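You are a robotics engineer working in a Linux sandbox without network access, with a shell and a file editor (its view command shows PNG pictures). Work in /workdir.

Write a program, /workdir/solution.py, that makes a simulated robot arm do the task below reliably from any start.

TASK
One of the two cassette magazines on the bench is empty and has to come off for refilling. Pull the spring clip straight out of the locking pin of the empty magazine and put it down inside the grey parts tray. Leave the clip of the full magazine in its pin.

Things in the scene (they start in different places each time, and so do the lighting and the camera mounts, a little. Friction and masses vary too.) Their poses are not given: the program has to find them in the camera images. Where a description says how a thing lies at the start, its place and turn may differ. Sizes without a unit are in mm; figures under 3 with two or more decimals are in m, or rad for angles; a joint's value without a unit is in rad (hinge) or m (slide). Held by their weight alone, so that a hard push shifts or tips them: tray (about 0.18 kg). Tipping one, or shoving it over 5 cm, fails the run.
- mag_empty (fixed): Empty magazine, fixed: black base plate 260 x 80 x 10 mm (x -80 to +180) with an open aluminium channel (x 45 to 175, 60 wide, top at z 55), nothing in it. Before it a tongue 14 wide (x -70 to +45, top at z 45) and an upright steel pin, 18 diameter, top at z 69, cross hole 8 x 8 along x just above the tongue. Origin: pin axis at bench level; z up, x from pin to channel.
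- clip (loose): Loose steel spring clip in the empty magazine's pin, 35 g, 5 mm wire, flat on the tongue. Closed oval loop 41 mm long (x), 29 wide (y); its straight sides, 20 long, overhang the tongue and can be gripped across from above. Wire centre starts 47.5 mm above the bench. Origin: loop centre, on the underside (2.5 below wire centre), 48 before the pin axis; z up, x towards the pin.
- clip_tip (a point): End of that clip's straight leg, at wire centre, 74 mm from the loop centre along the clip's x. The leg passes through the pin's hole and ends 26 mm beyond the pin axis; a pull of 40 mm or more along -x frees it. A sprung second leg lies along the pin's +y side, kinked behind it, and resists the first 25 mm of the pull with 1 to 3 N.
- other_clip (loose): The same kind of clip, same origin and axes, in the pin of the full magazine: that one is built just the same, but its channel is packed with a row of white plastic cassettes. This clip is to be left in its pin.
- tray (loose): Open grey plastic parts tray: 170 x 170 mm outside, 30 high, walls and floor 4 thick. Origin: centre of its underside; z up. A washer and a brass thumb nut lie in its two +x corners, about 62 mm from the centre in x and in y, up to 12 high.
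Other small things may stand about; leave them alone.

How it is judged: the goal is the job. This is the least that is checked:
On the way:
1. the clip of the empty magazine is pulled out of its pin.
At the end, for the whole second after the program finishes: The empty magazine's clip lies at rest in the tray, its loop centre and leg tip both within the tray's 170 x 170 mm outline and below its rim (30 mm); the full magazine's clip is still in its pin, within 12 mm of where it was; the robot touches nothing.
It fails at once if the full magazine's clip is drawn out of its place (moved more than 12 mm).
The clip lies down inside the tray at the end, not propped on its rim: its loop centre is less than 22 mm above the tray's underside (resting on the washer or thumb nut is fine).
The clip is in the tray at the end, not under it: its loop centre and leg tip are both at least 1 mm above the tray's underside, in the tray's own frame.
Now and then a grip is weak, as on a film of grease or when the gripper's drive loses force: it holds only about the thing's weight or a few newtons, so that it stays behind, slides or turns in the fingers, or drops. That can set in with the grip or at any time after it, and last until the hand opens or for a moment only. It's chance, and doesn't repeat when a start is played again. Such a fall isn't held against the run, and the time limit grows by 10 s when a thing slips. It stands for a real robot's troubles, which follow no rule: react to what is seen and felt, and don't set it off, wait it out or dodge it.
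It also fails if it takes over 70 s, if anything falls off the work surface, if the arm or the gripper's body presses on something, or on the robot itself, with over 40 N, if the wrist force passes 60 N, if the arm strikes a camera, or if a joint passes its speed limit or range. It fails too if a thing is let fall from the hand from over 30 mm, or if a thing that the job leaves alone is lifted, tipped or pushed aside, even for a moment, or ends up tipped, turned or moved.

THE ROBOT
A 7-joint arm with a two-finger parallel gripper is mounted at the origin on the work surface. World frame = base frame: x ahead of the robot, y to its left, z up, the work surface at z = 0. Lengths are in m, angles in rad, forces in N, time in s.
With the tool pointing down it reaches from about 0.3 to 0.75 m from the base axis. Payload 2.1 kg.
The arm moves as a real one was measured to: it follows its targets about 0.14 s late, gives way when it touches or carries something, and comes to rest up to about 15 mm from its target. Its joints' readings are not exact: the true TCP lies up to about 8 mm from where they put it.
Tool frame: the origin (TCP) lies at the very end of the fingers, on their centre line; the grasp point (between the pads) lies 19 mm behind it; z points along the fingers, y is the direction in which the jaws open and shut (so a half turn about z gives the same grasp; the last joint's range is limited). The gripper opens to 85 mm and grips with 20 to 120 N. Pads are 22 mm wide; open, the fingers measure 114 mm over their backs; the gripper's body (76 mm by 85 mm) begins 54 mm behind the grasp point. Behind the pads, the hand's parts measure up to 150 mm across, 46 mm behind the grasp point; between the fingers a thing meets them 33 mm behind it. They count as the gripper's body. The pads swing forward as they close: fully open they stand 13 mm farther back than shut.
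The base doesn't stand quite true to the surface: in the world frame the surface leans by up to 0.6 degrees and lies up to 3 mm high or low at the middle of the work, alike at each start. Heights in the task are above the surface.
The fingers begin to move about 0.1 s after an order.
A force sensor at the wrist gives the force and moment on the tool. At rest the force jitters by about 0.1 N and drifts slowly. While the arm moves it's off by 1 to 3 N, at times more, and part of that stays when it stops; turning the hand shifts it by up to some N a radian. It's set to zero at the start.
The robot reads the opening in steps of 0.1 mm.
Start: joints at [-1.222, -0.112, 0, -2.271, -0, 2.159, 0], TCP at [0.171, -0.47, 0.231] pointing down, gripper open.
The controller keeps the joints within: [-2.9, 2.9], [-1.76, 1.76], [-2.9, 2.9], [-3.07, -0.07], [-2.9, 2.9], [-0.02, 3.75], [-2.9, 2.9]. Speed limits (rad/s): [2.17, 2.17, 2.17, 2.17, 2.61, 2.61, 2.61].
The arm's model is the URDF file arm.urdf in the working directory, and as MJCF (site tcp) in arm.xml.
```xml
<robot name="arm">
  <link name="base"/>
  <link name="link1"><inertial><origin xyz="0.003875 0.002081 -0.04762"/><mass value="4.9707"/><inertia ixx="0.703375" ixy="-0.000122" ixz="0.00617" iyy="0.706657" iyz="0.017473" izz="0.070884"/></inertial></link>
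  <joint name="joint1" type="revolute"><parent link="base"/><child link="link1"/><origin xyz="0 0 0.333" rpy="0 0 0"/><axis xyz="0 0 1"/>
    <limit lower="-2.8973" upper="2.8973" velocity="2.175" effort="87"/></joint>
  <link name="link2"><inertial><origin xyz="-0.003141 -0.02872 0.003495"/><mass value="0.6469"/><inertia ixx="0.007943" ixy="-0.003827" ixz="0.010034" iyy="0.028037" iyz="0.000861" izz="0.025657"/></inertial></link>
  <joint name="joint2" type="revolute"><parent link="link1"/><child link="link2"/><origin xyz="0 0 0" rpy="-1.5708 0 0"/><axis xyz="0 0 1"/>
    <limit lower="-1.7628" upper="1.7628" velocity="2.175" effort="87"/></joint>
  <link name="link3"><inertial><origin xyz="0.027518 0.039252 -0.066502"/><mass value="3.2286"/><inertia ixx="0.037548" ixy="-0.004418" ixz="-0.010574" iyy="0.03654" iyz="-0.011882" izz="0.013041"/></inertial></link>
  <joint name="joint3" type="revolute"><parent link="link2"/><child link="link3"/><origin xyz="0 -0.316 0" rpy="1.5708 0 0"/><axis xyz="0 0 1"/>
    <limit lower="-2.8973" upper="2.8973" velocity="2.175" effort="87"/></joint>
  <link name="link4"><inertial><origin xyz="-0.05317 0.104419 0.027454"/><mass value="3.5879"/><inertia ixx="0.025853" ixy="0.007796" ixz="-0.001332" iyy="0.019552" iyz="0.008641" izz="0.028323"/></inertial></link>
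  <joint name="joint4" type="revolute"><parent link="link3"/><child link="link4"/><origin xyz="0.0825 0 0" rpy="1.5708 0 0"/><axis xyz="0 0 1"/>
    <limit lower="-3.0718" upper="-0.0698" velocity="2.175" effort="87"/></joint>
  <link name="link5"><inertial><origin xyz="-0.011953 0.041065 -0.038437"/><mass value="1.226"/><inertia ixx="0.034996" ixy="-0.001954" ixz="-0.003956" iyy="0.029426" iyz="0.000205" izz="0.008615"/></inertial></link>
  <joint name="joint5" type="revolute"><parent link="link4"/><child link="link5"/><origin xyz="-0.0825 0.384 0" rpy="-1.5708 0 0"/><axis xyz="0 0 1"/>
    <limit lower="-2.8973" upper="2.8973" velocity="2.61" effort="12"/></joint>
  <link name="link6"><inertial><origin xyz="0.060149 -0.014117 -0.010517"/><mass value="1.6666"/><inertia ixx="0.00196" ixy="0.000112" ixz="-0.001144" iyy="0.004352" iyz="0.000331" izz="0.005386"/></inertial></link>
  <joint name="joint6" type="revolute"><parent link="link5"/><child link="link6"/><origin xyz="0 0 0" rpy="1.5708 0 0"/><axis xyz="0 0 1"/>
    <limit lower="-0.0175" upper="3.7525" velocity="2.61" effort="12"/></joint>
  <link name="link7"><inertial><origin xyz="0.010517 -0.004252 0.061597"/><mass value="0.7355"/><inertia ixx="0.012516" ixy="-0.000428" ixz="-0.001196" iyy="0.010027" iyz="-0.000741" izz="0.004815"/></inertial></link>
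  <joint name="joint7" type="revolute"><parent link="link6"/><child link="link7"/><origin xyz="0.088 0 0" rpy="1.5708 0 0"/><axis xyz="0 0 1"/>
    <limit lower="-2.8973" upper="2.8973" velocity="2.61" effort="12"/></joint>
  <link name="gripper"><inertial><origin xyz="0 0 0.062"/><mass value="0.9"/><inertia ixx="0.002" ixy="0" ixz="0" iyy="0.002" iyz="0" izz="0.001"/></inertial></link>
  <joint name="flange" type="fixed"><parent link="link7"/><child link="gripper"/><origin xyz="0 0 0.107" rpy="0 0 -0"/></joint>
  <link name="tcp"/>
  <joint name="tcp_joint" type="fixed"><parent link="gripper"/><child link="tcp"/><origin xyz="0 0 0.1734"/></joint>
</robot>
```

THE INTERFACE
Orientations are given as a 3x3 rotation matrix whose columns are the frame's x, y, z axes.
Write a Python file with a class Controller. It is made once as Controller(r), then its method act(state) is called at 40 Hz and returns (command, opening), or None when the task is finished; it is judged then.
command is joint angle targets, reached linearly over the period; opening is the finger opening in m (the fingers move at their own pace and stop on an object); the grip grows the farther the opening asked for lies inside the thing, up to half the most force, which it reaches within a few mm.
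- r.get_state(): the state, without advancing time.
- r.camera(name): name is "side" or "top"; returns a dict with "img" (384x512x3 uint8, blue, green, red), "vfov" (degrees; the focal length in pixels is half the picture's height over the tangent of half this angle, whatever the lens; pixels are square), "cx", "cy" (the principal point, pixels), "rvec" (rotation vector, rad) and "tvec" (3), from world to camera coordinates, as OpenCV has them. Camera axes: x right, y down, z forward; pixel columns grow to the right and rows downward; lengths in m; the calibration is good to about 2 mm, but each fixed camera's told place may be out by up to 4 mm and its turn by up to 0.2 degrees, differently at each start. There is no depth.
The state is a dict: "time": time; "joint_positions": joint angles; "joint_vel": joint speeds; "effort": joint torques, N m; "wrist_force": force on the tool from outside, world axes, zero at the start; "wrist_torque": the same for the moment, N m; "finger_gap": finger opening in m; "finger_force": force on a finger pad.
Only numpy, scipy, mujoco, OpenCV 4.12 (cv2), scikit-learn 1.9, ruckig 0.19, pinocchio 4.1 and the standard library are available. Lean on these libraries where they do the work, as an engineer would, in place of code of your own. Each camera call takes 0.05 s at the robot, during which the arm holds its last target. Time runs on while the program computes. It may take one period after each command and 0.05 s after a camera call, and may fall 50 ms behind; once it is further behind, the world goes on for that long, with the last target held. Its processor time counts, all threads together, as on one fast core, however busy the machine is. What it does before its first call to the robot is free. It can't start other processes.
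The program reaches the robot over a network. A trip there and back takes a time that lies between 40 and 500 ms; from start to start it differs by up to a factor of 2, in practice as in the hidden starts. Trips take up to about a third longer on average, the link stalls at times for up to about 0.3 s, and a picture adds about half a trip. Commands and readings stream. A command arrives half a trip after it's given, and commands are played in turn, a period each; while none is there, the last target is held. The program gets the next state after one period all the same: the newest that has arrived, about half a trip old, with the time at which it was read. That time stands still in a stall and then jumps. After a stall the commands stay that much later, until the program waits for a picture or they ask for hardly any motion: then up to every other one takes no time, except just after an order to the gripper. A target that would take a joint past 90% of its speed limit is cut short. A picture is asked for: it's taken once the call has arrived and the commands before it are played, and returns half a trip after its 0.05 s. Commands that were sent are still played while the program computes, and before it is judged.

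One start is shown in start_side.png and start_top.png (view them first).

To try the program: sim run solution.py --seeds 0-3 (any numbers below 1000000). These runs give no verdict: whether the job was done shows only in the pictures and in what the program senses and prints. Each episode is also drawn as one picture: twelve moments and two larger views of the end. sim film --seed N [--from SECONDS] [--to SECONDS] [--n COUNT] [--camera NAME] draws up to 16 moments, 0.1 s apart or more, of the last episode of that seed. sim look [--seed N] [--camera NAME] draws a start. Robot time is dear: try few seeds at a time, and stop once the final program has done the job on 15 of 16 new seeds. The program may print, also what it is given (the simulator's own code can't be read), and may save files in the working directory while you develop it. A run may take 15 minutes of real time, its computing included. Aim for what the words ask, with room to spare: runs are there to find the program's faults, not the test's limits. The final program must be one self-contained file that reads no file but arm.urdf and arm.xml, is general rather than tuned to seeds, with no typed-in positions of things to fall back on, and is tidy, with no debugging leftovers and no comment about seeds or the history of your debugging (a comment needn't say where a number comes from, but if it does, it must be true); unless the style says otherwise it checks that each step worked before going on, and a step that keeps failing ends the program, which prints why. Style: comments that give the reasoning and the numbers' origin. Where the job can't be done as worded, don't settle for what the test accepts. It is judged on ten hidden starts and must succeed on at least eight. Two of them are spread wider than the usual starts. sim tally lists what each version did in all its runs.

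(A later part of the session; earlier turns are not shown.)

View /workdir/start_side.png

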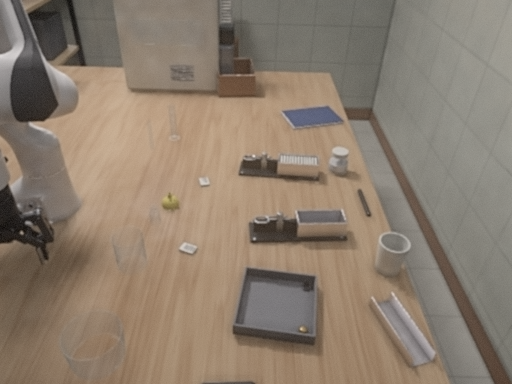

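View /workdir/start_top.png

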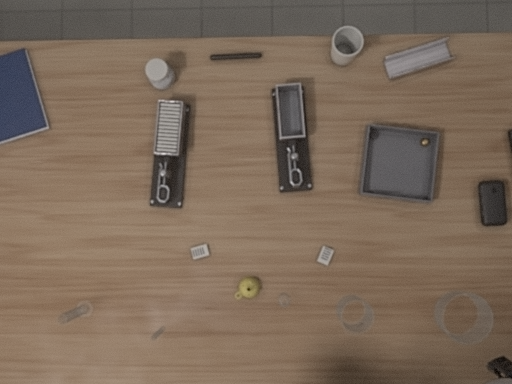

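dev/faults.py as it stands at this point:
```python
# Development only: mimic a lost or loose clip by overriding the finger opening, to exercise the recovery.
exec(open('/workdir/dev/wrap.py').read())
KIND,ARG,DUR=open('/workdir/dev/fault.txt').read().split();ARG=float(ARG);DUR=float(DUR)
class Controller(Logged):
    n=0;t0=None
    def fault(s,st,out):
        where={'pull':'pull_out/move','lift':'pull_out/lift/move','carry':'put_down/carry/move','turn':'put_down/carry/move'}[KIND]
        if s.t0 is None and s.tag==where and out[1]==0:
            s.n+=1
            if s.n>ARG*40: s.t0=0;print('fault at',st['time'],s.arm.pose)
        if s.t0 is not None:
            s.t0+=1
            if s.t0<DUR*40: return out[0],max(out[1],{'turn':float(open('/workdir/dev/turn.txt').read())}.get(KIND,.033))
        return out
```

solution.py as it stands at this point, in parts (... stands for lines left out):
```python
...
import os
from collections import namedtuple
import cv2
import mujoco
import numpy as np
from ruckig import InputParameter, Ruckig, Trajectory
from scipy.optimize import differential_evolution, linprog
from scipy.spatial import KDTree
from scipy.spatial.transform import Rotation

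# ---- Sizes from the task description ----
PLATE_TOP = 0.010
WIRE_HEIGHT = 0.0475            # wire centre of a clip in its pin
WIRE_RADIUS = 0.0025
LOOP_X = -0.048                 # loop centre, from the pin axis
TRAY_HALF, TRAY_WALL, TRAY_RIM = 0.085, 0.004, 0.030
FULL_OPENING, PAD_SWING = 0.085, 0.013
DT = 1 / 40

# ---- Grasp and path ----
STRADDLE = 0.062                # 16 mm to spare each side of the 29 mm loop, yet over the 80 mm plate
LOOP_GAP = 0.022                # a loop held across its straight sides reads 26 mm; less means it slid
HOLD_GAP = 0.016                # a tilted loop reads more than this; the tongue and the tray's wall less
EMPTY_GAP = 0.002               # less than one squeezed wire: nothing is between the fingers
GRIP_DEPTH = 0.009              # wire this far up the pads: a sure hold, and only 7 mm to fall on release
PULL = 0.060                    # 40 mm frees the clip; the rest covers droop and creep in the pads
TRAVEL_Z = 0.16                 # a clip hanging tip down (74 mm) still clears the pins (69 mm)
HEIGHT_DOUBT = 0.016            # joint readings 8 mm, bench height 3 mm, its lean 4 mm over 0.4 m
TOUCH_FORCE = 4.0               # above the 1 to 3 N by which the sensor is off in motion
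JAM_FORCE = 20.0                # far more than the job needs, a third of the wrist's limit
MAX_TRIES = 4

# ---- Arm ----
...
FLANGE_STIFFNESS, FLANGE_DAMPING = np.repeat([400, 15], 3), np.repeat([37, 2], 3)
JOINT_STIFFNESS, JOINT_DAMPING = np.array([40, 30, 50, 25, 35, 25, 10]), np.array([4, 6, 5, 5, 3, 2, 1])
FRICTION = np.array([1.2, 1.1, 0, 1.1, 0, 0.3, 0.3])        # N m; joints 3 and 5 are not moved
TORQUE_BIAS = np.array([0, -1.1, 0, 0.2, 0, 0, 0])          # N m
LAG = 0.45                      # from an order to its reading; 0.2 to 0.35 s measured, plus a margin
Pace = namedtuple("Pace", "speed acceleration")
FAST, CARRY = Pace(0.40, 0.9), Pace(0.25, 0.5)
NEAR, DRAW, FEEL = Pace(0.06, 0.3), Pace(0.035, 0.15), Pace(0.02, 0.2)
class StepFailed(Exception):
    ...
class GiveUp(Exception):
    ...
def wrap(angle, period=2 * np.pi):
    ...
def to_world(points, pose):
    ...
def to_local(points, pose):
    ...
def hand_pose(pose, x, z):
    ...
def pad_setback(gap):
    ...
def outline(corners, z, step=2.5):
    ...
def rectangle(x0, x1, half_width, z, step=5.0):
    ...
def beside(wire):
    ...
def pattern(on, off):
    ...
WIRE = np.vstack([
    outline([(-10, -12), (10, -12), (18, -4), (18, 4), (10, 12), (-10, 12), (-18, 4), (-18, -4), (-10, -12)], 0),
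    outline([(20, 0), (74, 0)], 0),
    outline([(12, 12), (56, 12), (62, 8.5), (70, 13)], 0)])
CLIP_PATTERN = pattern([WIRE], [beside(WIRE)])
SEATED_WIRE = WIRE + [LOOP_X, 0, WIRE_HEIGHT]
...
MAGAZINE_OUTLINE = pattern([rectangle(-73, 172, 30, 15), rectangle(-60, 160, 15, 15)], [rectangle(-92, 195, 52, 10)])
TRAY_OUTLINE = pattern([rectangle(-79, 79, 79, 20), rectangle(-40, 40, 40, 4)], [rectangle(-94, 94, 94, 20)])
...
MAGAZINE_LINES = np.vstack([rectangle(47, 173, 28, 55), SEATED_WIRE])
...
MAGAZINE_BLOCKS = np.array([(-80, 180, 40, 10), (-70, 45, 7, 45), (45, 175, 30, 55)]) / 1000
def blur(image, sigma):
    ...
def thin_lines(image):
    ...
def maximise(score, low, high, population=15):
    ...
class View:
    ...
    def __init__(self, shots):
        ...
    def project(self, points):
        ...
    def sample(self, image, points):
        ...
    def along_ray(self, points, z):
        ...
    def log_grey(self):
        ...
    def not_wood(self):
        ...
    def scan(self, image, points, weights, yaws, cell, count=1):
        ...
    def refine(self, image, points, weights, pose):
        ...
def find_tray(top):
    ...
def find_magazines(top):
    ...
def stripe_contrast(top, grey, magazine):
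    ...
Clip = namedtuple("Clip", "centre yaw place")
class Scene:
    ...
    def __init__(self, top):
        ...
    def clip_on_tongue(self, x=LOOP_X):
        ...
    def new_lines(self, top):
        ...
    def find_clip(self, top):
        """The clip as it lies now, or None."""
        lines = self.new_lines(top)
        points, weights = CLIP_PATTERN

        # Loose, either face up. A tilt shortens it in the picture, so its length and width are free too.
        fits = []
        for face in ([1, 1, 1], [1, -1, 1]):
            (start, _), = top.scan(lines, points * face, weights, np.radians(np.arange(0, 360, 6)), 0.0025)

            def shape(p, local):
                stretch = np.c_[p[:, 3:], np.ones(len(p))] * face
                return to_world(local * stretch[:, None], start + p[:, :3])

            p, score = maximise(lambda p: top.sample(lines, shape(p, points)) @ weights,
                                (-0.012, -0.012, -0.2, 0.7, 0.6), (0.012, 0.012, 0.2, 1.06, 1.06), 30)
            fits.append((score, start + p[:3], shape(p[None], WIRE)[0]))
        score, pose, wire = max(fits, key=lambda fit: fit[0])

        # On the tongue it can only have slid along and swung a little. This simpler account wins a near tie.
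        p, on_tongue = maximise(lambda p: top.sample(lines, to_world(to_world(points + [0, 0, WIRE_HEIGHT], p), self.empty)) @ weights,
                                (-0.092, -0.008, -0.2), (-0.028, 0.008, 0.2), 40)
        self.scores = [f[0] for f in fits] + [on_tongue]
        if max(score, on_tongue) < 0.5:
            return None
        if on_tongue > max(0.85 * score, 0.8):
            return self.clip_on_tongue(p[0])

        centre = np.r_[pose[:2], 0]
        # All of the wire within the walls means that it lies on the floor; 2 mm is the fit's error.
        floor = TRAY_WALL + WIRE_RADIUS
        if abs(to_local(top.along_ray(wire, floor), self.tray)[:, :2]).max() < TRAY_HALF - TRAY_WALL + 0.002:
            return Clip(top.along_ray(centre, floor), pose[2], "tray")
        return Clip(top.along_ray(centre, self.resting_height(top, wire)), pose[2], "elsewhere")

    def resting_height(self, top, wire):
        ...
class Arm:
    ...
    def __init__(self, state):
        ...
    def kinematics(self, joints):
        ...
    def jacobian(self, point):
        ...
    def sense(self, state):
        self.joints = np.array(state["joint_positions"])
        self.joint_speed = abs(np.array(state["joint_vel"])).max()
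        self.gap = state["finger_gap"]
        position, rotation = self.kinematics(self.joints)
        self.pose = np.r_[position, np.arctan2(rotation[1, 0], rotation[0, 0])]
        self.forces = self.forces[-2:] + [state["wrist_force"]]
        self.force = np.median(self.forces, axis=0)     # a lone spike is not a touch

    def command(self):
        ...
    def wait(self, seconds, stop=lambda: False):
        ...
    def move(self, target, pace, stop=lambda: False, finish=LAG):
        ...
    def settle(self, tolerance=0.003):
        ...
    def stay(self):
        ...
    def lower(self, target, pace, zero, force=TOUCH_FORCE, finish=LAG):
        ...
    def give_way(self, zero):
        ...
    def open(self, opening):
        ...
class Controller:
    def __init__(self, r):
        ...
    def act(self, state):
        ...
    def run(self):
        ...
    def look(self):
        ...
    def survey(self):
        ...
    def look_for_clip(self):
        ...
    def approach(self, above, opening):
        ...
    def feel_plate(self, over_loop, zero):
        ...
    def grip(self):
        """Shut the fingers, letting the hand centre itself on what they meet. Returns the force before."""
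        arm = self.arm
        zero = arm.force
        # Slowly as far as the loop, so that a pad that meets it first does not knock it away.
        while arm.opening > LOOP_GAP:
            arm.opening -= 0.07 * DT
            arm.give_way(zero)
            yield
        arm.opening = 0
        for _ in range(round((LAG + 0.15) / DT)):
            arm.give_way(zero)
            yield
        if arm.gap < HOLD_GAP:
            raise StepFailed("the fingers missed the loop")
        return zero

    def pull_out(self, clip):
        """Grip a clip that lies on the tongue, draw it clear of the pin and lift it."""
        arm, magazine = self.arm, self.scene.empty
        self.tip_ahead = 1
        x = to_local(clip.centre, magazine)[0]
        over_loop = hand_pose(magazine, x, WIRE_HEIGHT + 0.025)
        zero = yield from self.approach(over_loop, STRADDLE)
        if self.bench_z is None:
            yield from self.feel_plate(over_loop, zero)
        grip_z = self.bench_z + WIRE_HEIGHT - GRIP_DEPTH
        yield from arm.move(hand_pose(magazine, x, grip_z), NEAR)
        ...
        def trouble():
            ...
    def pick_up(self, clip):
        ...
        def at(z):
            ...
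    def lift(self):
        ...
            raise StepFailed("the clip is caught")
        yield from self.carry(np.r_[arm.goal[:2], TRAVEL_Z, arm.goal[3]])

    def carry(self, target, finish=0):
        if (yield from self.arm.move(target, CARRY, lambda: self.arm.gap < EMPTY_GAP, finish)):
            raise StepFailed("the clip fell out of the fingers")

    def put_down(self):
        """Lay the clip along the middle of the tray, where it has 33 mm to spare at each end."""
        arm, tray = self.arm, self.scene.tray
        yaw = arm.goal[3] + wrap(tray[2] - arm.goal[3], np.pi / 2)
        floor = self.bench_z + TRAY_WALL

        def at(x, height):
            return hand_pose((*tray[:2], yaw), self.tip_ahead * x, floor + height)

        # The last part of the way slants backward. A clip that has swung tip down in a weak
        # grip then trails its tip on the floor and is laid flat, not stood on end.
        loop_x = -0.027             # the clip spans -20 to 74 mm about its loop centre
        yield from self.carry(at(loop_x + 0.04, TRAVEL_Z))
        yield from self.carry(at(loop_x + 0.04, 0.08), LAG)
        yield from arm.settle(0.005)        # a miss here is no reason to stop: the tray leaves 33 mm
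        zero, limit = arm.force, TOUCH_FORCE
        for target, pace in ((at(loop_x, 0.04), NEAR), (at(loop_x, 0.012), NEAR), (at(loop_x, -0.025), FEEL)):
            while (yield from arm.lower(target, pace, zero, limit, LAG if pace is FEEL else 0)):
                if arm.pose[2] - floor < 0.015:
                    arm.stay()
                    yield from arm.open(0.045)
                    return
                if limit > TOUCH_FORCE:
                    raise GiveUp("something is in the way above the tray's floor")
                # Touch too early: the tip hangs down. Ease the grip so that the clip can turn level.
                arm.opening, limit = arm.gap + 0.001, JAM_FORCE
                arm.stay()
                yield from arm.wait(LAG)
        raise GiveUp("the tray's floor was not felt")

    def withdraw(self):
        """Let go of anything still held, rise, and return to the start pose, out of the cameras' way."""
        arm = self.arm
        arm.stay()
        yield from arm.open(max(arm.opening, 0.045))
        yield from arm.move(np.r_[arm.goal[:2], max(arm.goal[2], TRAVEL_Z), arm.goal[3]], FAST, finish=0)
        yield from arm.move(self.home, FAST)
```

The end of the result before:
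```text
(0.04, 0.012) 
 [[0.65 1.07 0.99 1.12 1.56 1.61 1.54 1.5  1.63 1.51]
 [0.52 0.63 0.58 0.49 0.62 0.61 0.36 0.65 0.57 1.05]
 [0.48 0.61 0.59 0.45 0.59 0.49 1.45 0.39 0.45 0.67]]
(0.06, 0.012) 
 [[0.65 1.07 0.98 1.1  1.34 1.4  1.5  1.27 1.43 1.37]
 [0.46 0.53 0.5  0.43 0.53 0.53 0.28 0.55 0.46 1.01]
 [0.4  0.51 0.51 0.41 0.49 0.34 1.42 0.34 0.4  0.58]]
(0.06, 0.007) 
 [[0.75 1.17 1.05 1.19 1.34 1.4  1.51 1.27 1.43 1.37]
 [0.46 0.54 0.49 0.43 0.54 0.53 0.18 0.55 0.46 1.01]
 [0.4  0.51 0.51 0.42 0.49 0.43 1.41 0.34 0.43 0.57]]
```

```bash
cd /workdir; sed -i 's#/ G1#/ 0.07#; s#/ G2#/ 0.007#; s/if max(score, on_tongue) < 0.5:/if max(score, on_tongue) < 0.6:     # measured: clips score 0.75 to 1.6, bare ground up to 0.55/' solution.py; mv data/r_* old/
echo turn 0.1 1.2 > dev/fault.txt; echo 0.0288 > dev/turn.txt; sim run dev/faults.py --seeds 25; python - <<'E'
import pickle,glob
log,_=pickle.load(open(glob.glob('data/r_*')[0],'rb'))
for l in [l for l in log if l['tag'].startswith('put_down')][::5]: print(round(l['time'],2),l['tag'],round(l['open'],4),round(l['finger_gap'],4),round(l['finger_force'],1),l['x'].round(3),l['wrist_force'].round(1))
E
sim film --seed 25 --from 14 --to 23 --n 12
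```

```text
seed 25: ran (24.84 s, 0.21 s of it while the program computed)
  peaks (forces smoothed over 0.04 s; joint_speed as a share of its limit): {'wrist_N': 15.27, 'joint_speed': 0.38}
  printed:
    fault at 14.925 [ 0.497 -0.185  0.158 -0.064]
    Stopped: the tray's floor was not felt.
    /workdir/data/r_16687.pkl bench 0.0051016990642690566 mag [ 0.605 -0.192 -0.063] tray [0.485 0.063 0.119]
seed 25 drawn, picture: /workdir/pics/film_30_25.png
1 run
14.82 put_down/carry/move 0 0.0258 58.9 [ 0.497 -0.185  0.153] [ 0.3  0.4 -0.9]
14.95 put_down/carry/move 0.0288 0.0258 58.9 [ 0.497 -0.185  0.159] [0.4 0.2 0.5]
15.07 put_down/carry/move 0.0288 0.0258 58.9 [ 0.497 -0.185  0.159] [ 0.3  0.2 -0.2]
15.2 put_down/carry/move 0.0288 0.0258 58.9 [ 0.497 -0.183  0.159] [ 0.2 -1.3  0.1]
15.32 put_down/carry/move 0.0288 0.0289 1.7 [ 0.496 -0.174  0.159] [-0.5 -1.2 -0.6]
15.44 put_down/carry/move 0.0288 0.0289 1.4 [ 0.496 -0.157  0.16 ] [ 0.8 -2.4 -0.3]
15.57 put_down/carry/move 0.0288 0.0289 1.4 [ 0.495 -0.132  0.161] [ 1.  -2.1 -0.8]
15.7 put_down/carry/move 0.0288 0.0289 1.4 [ 0.495 -0.1    0.162] [ 1.9 -1.4 -1.6]
15.82 put_down/carry/move 0.0288 0.0289 1.4 [ 0.495 -0.069  0.163] [-0.1 -0.7 -0.3]
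15.95 put_down/carry/move 0.0288 0.0289 1.4 [ 0.495 -0.038  0.165] [ 0.7 -0.5 -0.8]
16.07 put_down/carry/move 0.0288 0.0289 1.4 [ 0.496 -0.007  0.166] [-0.2 -0.4  0.3]
16.2 put_down/carry/move 0 0.0289 1.4 [0.496 0.021 0.167] [ 0.1  1.  -0.4]
16.32 put_down/carry/move 0 0.0289 1.4 [0.496 0.043 0.169] [-0.5  0.7 -0. ]
16.45 put_down/carry/move 0 0.0259 58.9 [0.496 0.056 0.17 ] [ 0.2  1.  -0.6]
16.57 put_down/carry/move 0 0.0259 58.9 [0.496 0.062 0.17 ] [ 0.3  0.7 -0.6]
16.7 put_down/carry/move 0 0.0259 59.0 [0.496 0.063 0.17 ] [ 0.1 -0.1 -0.1]
16.82 put_down/carry/move 0 0.0259 58.9 [0.496 0.063 0.168] [-0.5 -0.1  0.9]
16.95 put_down/carry/move 0 0.0259 58.9 [0.495 0.063 0.157] [ 0.8 -0.5  0.6]
17.07 put_down/carry/move 0 0.0259 58.9 [0.495 0.063 0.139] [ 0.7  1.1 -0.2]
17.2 put_down/carry/move 0 0.0259 58.9 [0.495 0.063 0.119] [ 0.2  0.8 -0.3]
17.32 put_down/carry/move 0 0.0259 59.0 [0.495 0.063 0.102] [-0.   0.4 -1.8]
17.45 put_down/carry/move/wait 0 0.0259 59.0 [0.495 0.063 0.093] [-0.7  0.7 -1.4]
17.57 put_down/carry/move/wait 0 0.0259 59.0 [0.495 0.063 0.091] [ 0.2 -0.3 -0.5]
17.7 put_down/carry/move/wait 0 0.0259 59.0 [0.495 0.063 0.091] [ 0.2 -0.2 -0.3]
17.82 put_down/carry/move/wait 0 0.0259 59.0 [0.495 0.063 0.091] [ 0.5  0.1 -0. ]
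17.95 put_down/lower/move 0 0.0259 59.0 [0.495 0.063 0.091] [ 0.1 -0.2 -0.1]
18.07 put_down/lower/move 0 0.0259 59.0 [0.495 0.063 0.091] [ 0.3 -0.  -0.3]
18.2 put_down/lower/move 0 0.0259 59.0 [0.495 0.063 0.09 ] [0.8 0.2 0.1]
18.32 put_down/lower/move 0 0.0259 59.0 [0.491 0.062 0.086] [ 1.1 -0.   0.5]
18.45 put_down/lower/move 0 0.0259 59.0 [0.486 0.062 0.081] [ 0.1 -0.  -0.6]
18.57 put_down/lower/move 0 0.0259 59.0 [0.481 0.061 0.076] [-0.3  0.4 -0.2]
18.69 put_down/lower/move 0 0.0259 59.0 [0.476 0.06  0.071] [-0.1 -0.8 -1.1]
18.82 put_down/lower/move 0 0.0259 59.0 [0.47  0.06  0.066] [ 1.  -0.2 -0.6]
18.95 put_down/lower/move 0 0.0259 59.0 [0.465 0.059 0.061] [ 0.2  0.2 -0.6]
19.07 put_down/lower/move 0 0.0259 59.0 [0.46  0.058 0.055] [-0.1 -0.7 -0.5]
19.19 put_down/lower/move 0 0.0259 59.0 [0.457 0.058 0.052] [ 0.  -0.3 -0.6]
19.32 put_down/lower/move 0 0.0259 59.0 [0.456 0.058 0.051] [ 0.4 -0.1  0.2]
19.45 put_down/lower/move 0 0.0259 59.0 [0.456 0.058 0.051] [ 0.  -0.2  0.2]
19.57 put_down/lower/move 0 0.0259 59.1 [0.456 0.058 0.047] [-0.7 -0.1  3.4]
19.7 put_down/wait 0.0269 0.0259 59.2 [0.458 0.058 0.043] [-1.1  0.   5.2]
19.82 put_down/wait 0.0269 0.0259 59.0 [0.46  0.058 0.04 ] [-1.2  0.1  6.8]
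19.95 put_down/wait 0.0269 0.027 33.6 [0.462 0.058 0.041] [1.4 0.  2.4]
20.07 put_down/lower/move 0.0269 0.027 31.7 [0.462 0.058 0.044] [1.1 0.2 1.7]
20.2 put_down/lower/move 0.0269 0.027 31.8 [0.461 0.058 0.045] [ 0.5 -0.1  1.2]
20.32 put_down/lower/move 0.0269 0.027 31.8 [0.46  0.058 0.045] [0.4 0.  1.1]
20.45 put_down/lower/move 0.0269 0.027 31.8 [0.46  0.058 0.045] [0.2 0.2 1.9]
20.57 put_down/lower/move 0.0269 0.027 31.8 [0.459 0.058 0.042] [-0.6  0.2  3.3]
20.7 put_down/lower/move 0.0269 0.027 31.6 [0.459 0.058 0.038] [-0.5  0.2  3.8]
20.82 put_down/lower/move 0.0269 0.027 31.3 [0.46  0.058 0.033] [-0.4 -0.2  2.4]
20.94 put_down/lower/move 0.0269 0.027 31.1 [0.46  0.058 0.03 ] [-0.9 -0.   2.8]
21.07 put_down/lower/move 0.0269 0.027 31.0 [0.459 0.058 0.03 ] [ 0.  -0.1  2.6]
21.2 put_down/lower/move 0.0269 0.027 31.0 [0.459 0.058 0.028] [-1.3 -0.2  3.3]
21.32 put_down/lower/move 0.0269 0.027 30.7 [0.459 0.058 0.025] [-0.5 -0.2  2.5]
21.45 put_down/lower/move 0.0269 0.027 30.5 [0.459 0.058 0.022] [-0.1 -0.3  2.5]
21.57 put_down/lower/move 0.0269 0.027 30.3 [0.458 0.058 0.02 ] [-0.3 -0.   2.5]
21.7 put_down/lower/move 0.0269 0.027 30.1 [0.458 0.058 0.017] [-0.4 -0.3  2.7]
21.82 put_down/lower/move 0.0269 0.027 29.8 [0.458 0.058 0.014] [-1.   0.1  2.3]
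21.95 put_down/lower/move 0.0269 0.027 29.7 [0.458 0.058 0.012] [-0.4 -0.1  2.3]
22.07 put_down/lower/move 0.0269 0.027 29.4 [0.459 0.058 0.009] [-0.4  0.2  1.5]
22.2 put_down/lower/move 0.0269 0.027 35.5 [0.459 0.058 0.007] [-2.8 -0.5 11.6]
22.32 put_down/lower/move 0.0269 0.027 31.7 [0.459 0.058 0.007] [-2.1 -0.2  6.9]
22.45 put_down/lower/move 0.0269 0.027 32.6 [0.459 0.058 0.007] [-2.9 -0.4  8.5]
22.57 put_down/lower/move 0.0269 0.027 33.1 [0.459 0.058 0.007] [-3.1 -0.3  9.8]
22.69 put_down/lower/move 0.0269 0.027 34.3 [0.46  0.058 0.006] [-3.6 -0.7 12. ]
22.82 put_down/lower/move 0.0269 0.027 35.5 [0.461 0.058 0.006] [-4.5 -0.6 14.1]
22.95 put_down/lower/move/wait 0.0269 0.027 35.9 [0.461 0.058 0.006] [-4.4 -0.8 14.5]
23.07 put_down/lower/move/wait 0.0269 0.027 35.4 [0.461 0.058 0.006] [-3.9 -0.5 13.7]
23.2 put_down/lower/move/wait 0.0269 0.027 35.4 [0.461 0.058 0.006] [-4.2 -0.5 13.6]
23.32 put_down/lower/move/wait 0.0269 0.027 35.4 [0.461 0.058 0.006] [-3.9 -0.5 13.6]
picture: /workdir/pics/part_0_25.png
```

```bash
cd /workdir; python - <<'E'
s=open('solution.py').read()
i=s.index("        zero, limit = arm.force, TOUCH_FORCE");j=s.index("    def withdraw")
s=s[:i]+'''        zero = arm.force

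        def near_floor():
            return arm.pose[2] - floor < 0.012      # twice what the bench's lean can add between plate and tray

        def stopped():
            push = arm.force[2] - zero[2]
            if near_floor():
                return push > TOUCH_FORCE
            if push > TOUCH_FORCE and arm.opening == 0:
                # An early touch is a tip hanging down. Ease the grip (to about 20 N) so that the clip turns level.
                arm.opening = arm.gap + 0.0015
            return push > JAM_FORCE

        for height, pace, finish in ((0.04, NEAR, 0), (0.012, NEAR, 0), (-0.025, FEEL, LAG)):
            if (yield from arm.move(at(loop_x, height), pace, stopped, finish)):
                break
        else:
            raise GiveUp("the tray's floor was not felt")
        arm.stay()
        if not near_floor():
            raise GiveUp("something is in the way above the tray's floor")
        yield from arm.open(0.045)

'''+s[j:]
open('solution.py','w').write(s)
E
mv data/r_* old/; echo turn 0.0 1.9 > dev/fault.txt; echo 0.02888 > dev/turn.txt; sim run dev/faults.py --seeds 25,26; python - <<'E'
import pickle,glob
for f in glob.glob('data/r_*'):
  log,_=pickle.load(open(f,'rb'));print(f)
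  for l in [l for l in log if l['tag'].startswith('put_down')][::8]: print(round(l['time'],2),l['tag'],round(l['open'],4),round(l['finger_gap'],4),round(l['finger_force'],1),l['x'].round(3),l['wrist_force'].round(1))
E
sim film --seed 25 --from 16 --to 23 --n 12
```

```text
seed 25: ran (20.58 s, 0.23 s of it while the program computed)
  peaks (forces smoothed over 0.04 s; joint_speed as a share of its limit): {'wrist_N': 23.28, 'joint_speed': 0.38}
  printed:
    fault at 14.9833 [ 0.497 -0.185  0.153 -0.064]
    Stopped: something is in the way above the tray's floor.
    /workdir/data/r_18046.pkl bench 0.005137772462907177 mag [ 0.605 -0.192 -0.063] tray [0.485 0.063 0.119]
seed 26: ran (44.15 s, 2.49 s of it while the program computed)
  peaks (forces smoothed over 0.04 s; joint_speed as a share of its limit): {'wrist_N': 9.72, 'joint_speed': 0.44}
  printed:
    fault at 13.9 [0.519 0.095 0.154 0.104]
    Try failed: the clip fell out of the fingers.
      seen [ 0.531 -0.02   0.002] yaw 0.36 elsewhere [0.994 0.698 0.266] in tray frame [-0.037  0.264  0.002] mag frame [-0.107 -0.116  0.002]
      seen [ 0.503 -0.281  0.006] yaw 6.2 tray [1.236 0.935 0.28 ] in tray frame [-0.029  0.001  0.006] mag frame [-0.161 -0.373  0.006]
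    Done: the clip is seen lying in the tray.
    /workdir/data/r_18049.pkl bench 0.005609707478739907 mag [0.625 0.106 0.102] tray [ 0.532 -0.286 -0.136]
seed 25 drawn, picture: /workdir/pics/film_32_25.png
seed 26 drawn, picture: /workdir/pics/film_32_26.png
2 run
data/r_18046.pkl
14.98 put_down/carry/move 0.0289 0.0258 59.0 [ 0.497 -0.185  0.153] [1.2 0.8 0.7]
15.18 put_down/carry/move 0.0289 0.0258 58.9 [ 0.497 -0.185  0.159] [ 0.1 -0.2 -0.6]
15.39 put_down/carry/move 0.0289 0.0289 0.7 [ 0.497 -0.181  0.159] [-0.1 -1.2  0.1]
15.59 put_down/carry/move 0.0289 0.0289 0.7 [ 0.496 -0.159  0.159] [ 0.4 -2.2 -0.9]
15.79 put_down/carry/move 0.0289 0.0289 0.6 [ 0.495 -0.118  0.161] [-0.6 -1.2 -0. ]
15.99 put_down/carry/move 0.0289 0.0289 0.5 [ 0.495 -0.069  0.163] [-0.6 -2.  -0.9]
16.19 put_down/carry/move 0.0289 0.0289 0.5 [ 0.496 -0.019  0.165] [ 0.  -0.2 -0.4]
16.39 put_down/carry/move 0.0289 0.0289 0.5 [0.496 0.026 0.167] [-1.2  1.5 -0.4]
16.58 put_down/carry/move 0.0289 0.0289 0.5 [0.496 0.053 0.17 ] [ 1.   0.8 -1. ]
16.79 put_down/carry/move 0.0289 0.0289 0.5 [0.496 0.063 0.17 ] [ 0.1  0.3 -0.3]
16.99 put_down/carry/move 0 0.0289 0.5 [0.496 0.063 0.168] [-0.1 -0.1  0.8]
17.18 put_down/carry/move 0 0.0269 32.4 [0.495 0.063 0.148] [0.6 0.4 0.9]
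17.38 put_down/carry/move 0 0.0254 58.9 [0.495 0.063 0.116] [-0.6 -0.  -1.4]
17.59 put_down/carry/move/wait 0 0.0254 58.9 [0.495 0.063 0.094] [ 0.3 -0.4 -0.5]
17.78 put_down/carry/move/wait 0 0.0254 58.9 [0.495 0.063 0.091] [ 0.5 -0.1  0.2]
17.99 put_down/carry/move/wait 0 0.0254 58.9 [0.495 0.063 0.091] [ 0.3 -0.   0.3]
18.19 put_down/move 0 0.0254 58.9 [0.495 0.063 0.091] [ 0.2 -0.1  0. ]
18.39 put_down/move 0 0.0254 58.9 [0.494 0.063 0.09 ] [ 0.7 -0.3  0.4]
18.58 put_down/move 0.0269 0.0254 59.7 [0.489 0.062 0.083] [-0.4  0.2  7. ]
18.79 put_down/move 0.0269 0.0254 60.0 [0.489 0.062 0.083] [ 0.1 -0.4 12. ]
18.99 put_down/move 0.0269 0.027 28.5 [0.487 0.062 0.082] [ 0.  -0.1 17.7]
data/r_18049.pkl
13.9 put_down/carry/move 0.0289 0.0259 58.9 [0.519 0.095 0.154] [ 0.4  0.2 -0. ]
14.1 put_down/carry/move 0.0289 0.0259 58.9 [0.519 0.095 0.158] [ 0.1  0.3 -0.4]
14.3 put_down/carry/move 0.0289 0.0289 0.6 [0.519 0.091 0.158] [ 0.   1.5 -1.3]
14.49 put_down/carry/move 0.0289 0.0289 0.4 [0.519 0.069 0.158] [-1.   0.9 -0. ]
14.7 put_down/carry/move 0.0289 0.0289 0.0 [0.523 0.025 0.16 ] [-1.4  1.4  0.6]
14.9 put_down/carry/move 0.0289 0.0289 0.0 [ 0.526 -0.025  0.163] [-0.5 -0.6  0.4]
15.1 put_down/carry/move 0.0289 0.0289 0.0 [ 0.529 -0.075  0.166] [ 0.8 -0.5 -0.7]
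15.3 put_down/carry/move 0.0289 0.0289 0.0 [ 0.532 -0.124  0.167] [-0.2 -0.9  0. ]
15.5 put_down/carry/move 0.0289 0.0289 0.0 [ 0.536 -0.174  0.168] [0.7 1.3 2.1]
15.7 put_down/carry/move 0.0289 0.0289 0.0 [ 0.54  -0.223  0.169] [ 0.2 -0.1  1.3]
15.9 put_down/carry/move 0 0.0289 0.0 [ 0.543 -0.263  0.17 ] [-0.1 -0.4 -0.2]
16.1 put_down/carry/move 0 0.023 0.0 [ 0.544 -0.283  0.17 ] [-0.2 -1.6  0.3]
31.22 put_down/carry/move 0 0.0255 58.6 [ 0.533 -0.023  0.155] [ 0.2  0.1 -0.2]
31.42 put_down/carry/move 0 0.0255 58.6 [ 0.533 -0.023  0.157] [-0.3  0.1 -0.6]
31.62 put_down/carry/move 0 0.0255 58.6 [ 0.533 -0.03   0.157] [-0.4 -0.2 -0. ]
31.82 put_down/carry/move 0 0.0255 58.6 [ 0.534 -0.058  0.16 ] [0.8 1.9 0.3]
32.01 put_down/carry/move 0 0.0255 58.6 [ 0.536 -0.102  0.162] [ 1.1  2.6 -0.9]
32.22 put_down/carry/move 0 0.0255 58.6 [ 0.538 -0.154  0.164] [-1.3  1.8 -1.7]
32.42 put_down/carry/move 0 0.0255 58.6 [ 0.541 -0.204  0.166] [ 0.2  0.8 -0.7]
32.62 put_down/carry/move 0 0.0255 58.6 [ 0.543 -0.25   0.167] [-1.2 -0.5  0.2]
32.82 put_down/carry/move 0 0.0255 58.6 [ 0.545 -0.278  0.168] [ 0.2 -0.2 -0.9]
33.02 put_down/carry/move 0 0.0255 58.6 [ 0.546 -0.288  0.168] [ 0.3 -0.4 -0.2]
33.22 put_down/carry/move 0 0.0255 58.6 [ 0.545 -0.287  0.166] [-0.2  0.1  0.7]
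33.42 put_down/carry/move 0 0.0255 58.6 [ 0.544 -0.287  0.146] [ 0.4 -0.6  0.3]
33.62 put_down/carry/move 0 0.0255 58.6 [ 0.544 -0.287  0.114] [ 0.9  0.7 -1.3]
33.82 put_down/carry/move/wait 0 0.0255 58.6 [ 0.544 -0.287  0.092] [-0.5 -0.4 -0.8]
34.02 put_down/carry/move/wait 0 0.0255 58.6 [ 0.544 -0.287  0.089] [ 0.1  0.1 -0. ]
34.22 put_down/carry/move/wait 0 0.0255 58.6 [ 0.544 -0.287  0.089] [-0.3  0.  -0.5]
34.41 put_down/move 0 0.0255 58.6 [ 0.544 -0.287  0.089] [-0.1  0.1 -0.3]
34.62 put_down/move 0 0.0255 58.6 [ 0.544 -0.287  0.087] [ 0.1  0.1 -0. ]
34.82 put_down/move 0 0.0255 58.6 [ 0.537 -0.286  0.079] [ 0.3 -0.9 -0.2]
35.02 put_down/move 0 0.0255 58.6 [ 0.529 -0.285  0.07 ] [ 0.  -0.2 -1.2]
35.22 put_down/move 0 0.0255 58.6 [ 0.521 -0.284  0.061] [-0.3 -0.2 -1. ]
35.42 put_down/move 0 0.0255 58.6 [ 0.513 -0.283  0.053] [-0.2 -0.1  0.1]
35.62 put_down/move 0 0.0255 58.6 [ 0.507 -0.282  0.046] [-0.2  0.1 -0.4]
35.82 put_down/move 0 0.0255 58.6 [ 0.507 -0.282  0.046] [ 0.3  0.2 -0.5]
36.01 put_down/move 0 0.0255 58.6 [ 0.507 -0.282  0.042] [0.3 0.4 0.4]
36.22 put_down/move 0 0.0255 58.6 [ 0.507 -0.282  0.031] [-0.3  0.4  0.5]
36.42 put_down/move 0 0.0255 58.6 [ 0.506 -0.282  0.022] [-0.3  0.1 -1. ]
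36.62 put_down/move 0 0.0255 58.6 [ 0.506 -0.282  0.021] [ 0.1  0.1 -0.3]
36.82 put_down/move 0 0.0255 58.6 [ 0.506 -0.282  0.018] [-0.1  0.1  0. ]
37.02 put_down/move 0 0.0255 58.6 [ 0.506 -0.282  0.014] [-0.5 -0.2 -0.4]
37.22 put_down/move 0 0.0255 58.6 [ 0.506 -0.282  0.01 ] [-0.   0.6  0.5]
37.42 put_down/move 0 0.0255 60.1 [ 0.506 -0.282  0.007] [-1.2  0.7  2.5]
37.62 put_down/open/wait 0.045 0.0255 60.7 [ 0.506 -0.282  0.007] [-1.5  0.8  4.1]
37.82 put_down/open/wait 0.045 0.0255 61.2 [ 0.506 -0.282  0.007] [-1.9  1.   5.2]
picture: /workdir/pics/part_1_25.png
```

```bash
cd /workdir; python - <<'E'
s=open('solution.py').read()
def rep(a,b):
    global s
    assert s.count(a)==1,a
    s=s.replace(a,b)
i=s.index("    def put_down");j=s.index("    def withdraw")
s=s[:i]+'''    def put_down(self):
        """Lay the clip along the middle of the tray, where it has 33 mm to spare at each end."""
        arm, tray = self.arm, self.scene.tray
        yaw = arm.goal[3] + wrap(tray[2] - arm.goal[3], np.pi / 2)
        floor = self.bench_z + TRAY_WALL

        def at(x, height):
            """Hand pose x from the tray's centre toward the clip's tip, at a height above its floor."""
            return hand_pose((*tray[:2], yaw), self.tip_ahead * x, floor + height)

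        yield from self.carry(at(REST_X + 0.04, TRAVEL_Z))
        yield from self.carry(at(REST_X + 0.04, 0.09), LAG)     # higher than a hanging clip is long
        yield from arm.settle(0.005)        # a miss here is no reason to stop with the clip in the air
        zero = arm.force
        # The way down slants backward, so that a clip dangling in a weak grip trails its tip and lies flat.
        touched = ((yield from arm.lower(at(REST_X, 0.04), NEAR, zero, finish=0))
                   or (yield from arm.lower(at(REST_X, NEAR_FLOOR), NEAR, zero, finish=0)))
        if touched and arm.pose[2] - floor > NEAR_FLOOR:
            yield from self.lay_flat(at, arm.pose[2] - floor, zero)
            touched = False
        if not touched and not (yield from arm.lower(at(REST_X, -0.025), FEEL, zero)):
            raise GiveUp("the tray's floor was not felt")
        arm.stay()
        if arm.pose[2] - floor > 2 * NEAR_FLOOR:
            raise GiveUp("something is in the way above the tray's floor")
        yield from arm.open(RELEASE)

    def lay_flat(self, at, height, zero):
        """A touch well above the floor is the tip of a clip that has swung down in the fingers. Let go
        now and it would topple, so stand the tip where it belongs and swing the loop down about it."""
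        arm = self.arm
        print("The clip hangs tip down; laying it flat.")
        length = max(CLIP_TIP, height + GRIP_DEPTH)
        slope = np.arcsin((height + GRIP_DEPTH) / length)

        def on_arc(angle, press):
            return at(REST_X + length * (1 - np.cos(angle)), length * np.sin(angle) - GRIP_DEPTH - press)

        arm.stay()
        yield from arm.move(arm.goal + [0, 0, 0.006, 0], NEAR, finish=0)
        yield from arm.move(on_arc(slope, -0.006), NEAR, finish=0)
        yield from arm.move(on_arc(slope, 0.002), FEEL, finish=0)
        # Ease the grip to about 7 N: twenty times the clip's weight, yet it can turn. The pads
        # give 1 mm per 20 N (measured); the second step corrects the first.
        for share in (0.7, 1):
            arm.opening = arm.gap + share * (arm.pad_force - 7) / 20000
            yield from arm.wait(LAG + 0.1)
        for angle in np.linspace(slope, np.arcsin((NEAR_FLOOR + GRIP_DEPTH) / length), 5)[1:]:
            if (yield from arm.lower(on_arc(angle, 0.002), NEAR, zero, JAM_FORCE, 0)):
                raise GiveUp("the hanging clip will not lie down")
        yield from arm.wait(LAG)

'''+s[j:]
rep("TRAY_HALF, TRAY_WALL","CLIP_TIP = 0.074                # leg tip, from the loop centre\nTRAY_HALF, TRAY_WALL") if s.count("TRAY_HALF, TRAY_WALL")==1 else print('??')
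rep("TRAVEL_Z = ","""REST_X = -0.027                 # loop centre from the tray's centre: the clip spans -20 to 74 mm about it
RELEASE = 0.045                 # frees the loop with 8 mm each side, and keeps the fingers off the tray's walls
NEAR_FLOOR = 0.012              # twice what the bench's lean can add between the plate and the tray
TRAVEL_Z = """)
rep("max(arm.opening, 0.045)","max(arm.opening, RELEASE)")
rep('''        self.gap = state["finger_gap"]
''','''        self.gap, self.pad_force = state["finger_gap"], state["finger_force"]
''')
open('solution.py','w').write(s)
E
mv data/r_* old/; sim run dev/faults.py --seeds 25; echo turn 0.0 1.5 > dev/fault.txt; echo 0.02882 > dev/turn.txt; sim run dev/faults.py --seeds 27,28; python - <<'E'
import pickle,glob
for f in sorted(glob.glob('data/r_*')):
  log,_=pickle.load(open(f,'rb'));print(f)
  for l in [l for l in log if l['tag'].startswith('put_down') and 'carry' not in l['tag']][::10]: print(round(l['time'],2),l['tag'],round(l['open'],4),round(l['finger_gap'],4),round(l['finger_force'],1),l['x'].round(3),l['wrist_force'].round(1))
E
sim film --seed 25 --from 18 --to 27 --n 12
```

```text
seed 25: ran (34.18 s, 1.34 s of it while the program computed)
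  peaks (forces smoothed over 0.04 s; joint_speed as a share of its limit): {'wrist_N': 13.91, 'joint_speed': 0.49}
  printed:
    fault at 14.9833 [ 0.497 -0.185  0.153 -0.064]
    The clip hangs tip down; laying it flat.
      seen [0.464 0.056 0.006] yaw 0.08 tray [1.261 0.944 0.319] in tray frame [-0.022 -0.005  0.006] mag frame [-0.156  0.238  0.006]
    Done: the clip is seen lying in the tray.
    /workdir/data/r_20246.pkl bench 0.005137772462907177 mag [ 0.605 -0.192 -0.063] tray [0.485 0.063 0.119]
seed 25 drawn, picture: /workdir/pics/film_33_25.png
1 run
seed 27: ran (27.4 s, 1.4 s of it while the program computed)
  peaks (forces smoothed over 0.04 s; joint_speed as a share of its limit): {'wrist_N': 9.92, 'joint_speed': 0.51}
  printed:
    fault at 13.6583 [ 0.425  0.18   0.155 -0.084]
      seen [ 0.59  -0.095  0.006] yaw 0.02 tray [1.392 1.019 0.338] in tray frame [-0.028 -0.005  0.006] mag frame [ 0.081 -0.259  0.006]
    Done: the clip is seen lying in the tray.
    /workdir/data/r_20993.pkl bench 0.004889060480592768 mag [ 0.532  0.17  -0.089] tray [ 0.619 -0.094 -0.119]
seed 28: ran (27.32 s, 1.3 s of it while the program computed)
  peaks (forces smoothed over 0.04 s; joint_speed as a share of its limit): {'wrist_N': 9.26, 'joint_speed': 0.44}
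  printed:
    fault at 13.6833 [ 0.473  0.026  0.151 -0.227]
      seen [ 0.546 -0.3    0.006] yaw 0.2 tray [1.576 1.165 0.536] in tray frame [-0.027  0.004  0.006] mag frame [ 0.039 -0.299  0.006]
    Done: the clip is seen lying in the tray.
    /workdir/data/r_20994.pkl bench 0.005004635896938205 mag [ 0.578 -0.    -0.233] tray [ 0.573 -0.299  0.182]
seed 27 drawn, picture: /workdir/pics/film_35_27.png
seed 28 drawn, picture: /workdir/pics/film_35_28.png
2 run
data/r_20246.pkl
17.97 put_down/lower/move 0 0.0254 58.9 [0.495 0.063 0.101] [-0.2 -0.  -0.3]
18.22 put_down/lower/move 0 0.0254 58.9 [0.495 0.063 0.101] [ 0.2 -0.1 -0.1]
18.46 put_down/lower/move 0 0.0254 58.9 [0.491 0.062 0.096] [ 0.2  0.2 -0.3]
18.72 put_down/lower/move 0 0.0254 60.0 [0.482 0.061 0.083] [-1.2 -0.6 10.2]
18.97 put_down/lay_flat/move 0 0.0254 60.3 [0.485 0.061 0.083] [-0.6 -0.4 13.7]
19.22 put_down/lay_flat/move 0 0.0254 58.9 [0.48  0.061 0.088] [-0.  -0.2 -0. ]
19.47 put_down/lay_flat/move 0 0.0254 58.9 [0.48  0.061 0.089] [-0.2 -0.3 -0.5]
19.72 put_down/lay_flat/move 0 0.0254 58.9 [0.489 0.062 0.091] [ 0.5  0.1 -0.2]
19.97 put_down/lay_flat/move 0 0.0254 58.9 [0.504 0.064 0.091] [ 0.5  0.5 -0.7]
20.22 put_down/lay_flat/move 0 0.0254 58.9 [0.519 0.065 0.091] [ 0.1 -0.2 -0.1]
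20.46 put_down/lay_flat/move 0 0.0254 58.9 [0.533 0.067 0.09 ] [ 0.3  0.1 -0.1]
20.72 put_down/lay_flat/move 0 0.0254 58.9 [0.54  0.068 0.09 ] [ 0.3 -0.  -0.2]
20.97 put_down/lay_flat/move 0 0.0254 58.9 [0.539 0.068 0.088] [-0.  -0.2 -0.3]
21.21 put_down/lay_flat/wait 0.0272 0.0254 59.2 [0.54  0.068 0.085] [-0.5 -0.1  2.3]
21.47 put_down/lay_flat/wait 0.0272 0.0271 24.9 [0.54  0.068 0.085] [-0.  -0.3  0.2]
21.71 put_down/lay_flat/wait 0.028 0.0273 21.9 [0.54  0.068 0.085] [ 0.2 -0.3  0.6]
21.96 put_down/lay_flat/wait 0.028 0.0273 21.9 [0.54  0.068 0.085] [ 0.2 -0.2  0.5]
22.22 put_down/lay_flat/wait 0.028 0.0281 10.0 [0.54  0.068 0.085] [ 0.  -0.1  0.1]
22.47 put_down/lay_flat/lower/move 0.028 0.0281 10.0 [0.54  0.068 0.085] [ 0.1 -0.1 -0. ]
22.72 put_down/lay_flat/lower/move 0.028 0.0281 10.2 [0.536 0.068 0.084] [ 0.5 -0.2  3. ]
22.97 put_down/lay_flat/lower/move 0.028 0.0281 10.1 [0.523 0.066 0.082] [-0.2 -0.8  1.9]
23.21 put_down/lay_flat/lower/move 0.028 0.0281 10.2 [0.516 0.065 0.081] [0.1 0.2 2.3]
23.47 put_down/lay_flat/lower/move 0.028 0.0281 10.3 [0.513 0.065 0.079] [0.5 0.1 4.2]
23.72 put_down/lay_flat/lower/move 0.028 0.0281 10.1 [0.499 0.063 0.073] [-0.5  0.6  2.6]
23.97 put_down/lay_flat/lower/move 0.028 0.0281 9.8 [0.49  0.062 0.067] [ 0.1 -0.1  0.6]
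24.22 put_down/lay_flat/lower/move 0.028 0.0281 9.7 [0.489 0.062 0.066] [0.  0.1 1.8]
24.47 put_down/lay_flat/lower/move 0.028 0.0281 9.2 [0.479 0.06  0.056] [ 0.2 -0.1  0.9]
24.72 put_down/lay_flat/lower/move 0.028 0.0281 8.7 [0.472 0.059 0.048] [-0.2  0.2 -0.4]
24.97 put_down/lay_flat/lower/move 0.028 0.0281 8.7 [0.471 0.059 0.047] [ 0.4 -0.2  1.3]
25.22 put_down/lay_flat/lower/move 0.028 0.0281 8.0 [0.466 0.059 0.037] [ 0.9 -0.7 -0.3]
25.47 put_down/lay_flat/wait 0.028 0.0281 7.1 [0.461 0.058 0.024] [ 0.1 -0.1 -0.3]
25.72 put_down/lay_flat/wait 0.028 0.0281 7.0 [0.46  0.058 0.022] [ 0.3 -0.1  0.1]
25.97 put_down/lower/move 0.028 0.0281 7.0 [0.46  0.058 0.022] [ 0.2 -0.2  0.3]
26.22 put_down/lower/move 0.028 0.0281 7.0 [0.46  0.058 0.022] [ 0.1 -0.   0.5]
26.47 put_down/lower/move 0.028 0.0281 6.6 [0.459 0.058 0.017] [ 0.3  0.5 -0.2]
26.72 put_down/lower/move 0.028 0.0281 6.2 [0.459 0.058 0.012] [-0.1  0.  -0.2]
26.97 put_down/lower/move 0.028 0.0281 5.8 [0.458 0.058 0.007] [ 0.3 -0.   0.3]
27.22 put_down/open/wait 0.045 0.0281 8.6 [0.459 0.058 0.007] [-2.1 -0.5  5.6]
data/r_20993.pkl
17.03 put_down/lower/move 0 0.027 58.7 [ 0.629 -0.093  0.098] [-0.3  1.3 -0.7]
17.28 put_down/lower/move 0 0.027 58.7 [ 0.629 -0.093  0.098] [-0.1  1.2  0.1]
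17.53 put_down/lower/move 0 0.027 58.7 [ 0.624 -0.093  0.09 ] [ 0.1  1.7 -0.3]
17.78 put_down/lower/move 0 0.027 58.7 [ 0.616 -0.091  0.077] [-0.5  1.5 -0.2]
18.03 put_down/lower/move 0 0.027 58.7 [ 0.607 -0.09   0.065] [-0.1  1.1 -0.9]
18.28 put_down/lower/move 0 0.027 58.7 [ 0.598 -0.089  0.053] [-0.3  1.  -0.2]
18.53 put_down/lower/move 0 0.027 58.7 [ 0.592 -0.088  0.046] [-0.2  1.5 -0.6]
18.78 put_down/lower/move 0 0.027 58.7 [ 0.592 -0.088  0.045] [-0.3  1.3 -0.1]
19.03 put_down/lower/move 0 0.027 58.7 [ 0.592 -0.088  0.034] [-0.3  1.6 -0.3]
19.28 put_down/lower/move 0 0.027 58.7 [ 0.591 -0.088  0.022] [-0.2  1.5 -1. ]
19.53 put_down/lower/move 0 0.027 58.7 [ 0.591 -0.088  0.021] [-0.5  1.6  0.1]
19.78 put_down/lower/move 0 0.027 58.7 [ 0.591 -0.088  0.016] [-0.3  1.3 -0.2]
20.03 put_down/lower/move 0 0.027 58.7 [ 0.591 -0.088  0.011] [-0.2  1.1 -0.2]
20.28 put_down/lower/move 0 0.027 60.9 [ 0.591 -0.088  0.008] [-1.9  1.6  3.7]
20.53 put_down/open/wait 0.045 0.027 61.9 [ 0.591 -0.088  0.008] [-2.4  1.5  5.2]
20.78 put_down/open/wait 0.045 0.0391 0.0 [ 0.591 -0.088  0.008] [-0.5  1.   0.1]
data/r_20994.pkl
17.03 put_down/lower/move 0 0.0261 59.0 [ 0.585 -0.293  0.099] [-0.1  0.4 -0.4]
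17.27 put_down/lower/move 0 0.0261 59.0 [ 0.585 -0.293  0.099] [ 0.1  0.7 -0.5]
17.52 put_down/lower/move 0 0.0261 59.0 [ 0.582 -0.293  0.094] [0.4 0.1 0. ]
17.77 put_down/lower/move 0 0.0261 59.0 [ 0.573 -0.296  0.083] [ 0.2  0.1 -0.9]
18.02 put_down/lower/move 0 0.0261 59.0 [ 0.564 -0.297  0.071] [-0.   0.2 -0.2]
18.28 put_down/lower/move 0 0.0261 59.0 [ 0.554 -0.299  0.06 ] [-0.3  0.6  0.3]
18.53 put_down/lower/move 0 0.0261 59.0 [ 0.546 -0.3    0.05 ] [-0.3  0.7 -0.5]
18.77 put_down/lower/move 0 0.0261 59.0 [ 0.546 -0.3    0.049] [0.2 0.4 0.1]
19.02 put_down/lower/move 0 0.0261 59.0 [ 0.546 -0.3    0.038] [ 0.4  0.4 -1.1]
19.28 put_down/lower/move 0 0.0261 59.0 [ 0.546 -0.301  0.024] [ 0.2  0.3 -0.5]
19.53 put_down/lower/move 0 0.0261 59.0 [ 0.546 -0.301  0.021] [ 0.   0.3 -0.3]
19.78 put_down/lower/move 0 0.0261 59.0 [ 0.546 -0.301  0.018] [-0.2  0.8 -0.2]
20.03 put_down/lower/move 0 0.0261 59.0 [ 0.546 -0.3    0.012] [-0.2  0.4 -0.4]
20.28 put_down/lower/move 0 0.0261 66.2 [ 0.546 -0.3    0.008] [-3.4  2.3  9.6]
20.52 put_down/lower/move 0 0.0261 61.7 [ 0.547 -0.301  0.008] [-1.3  1.   4.1]
20.78 put_down/open/wait 0.045 0.0261 63.4 [ 0.547 -0.301  0.008] [-2.1  1.3  6.6]
picture: /workdir/pics/part_2_25.png
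```

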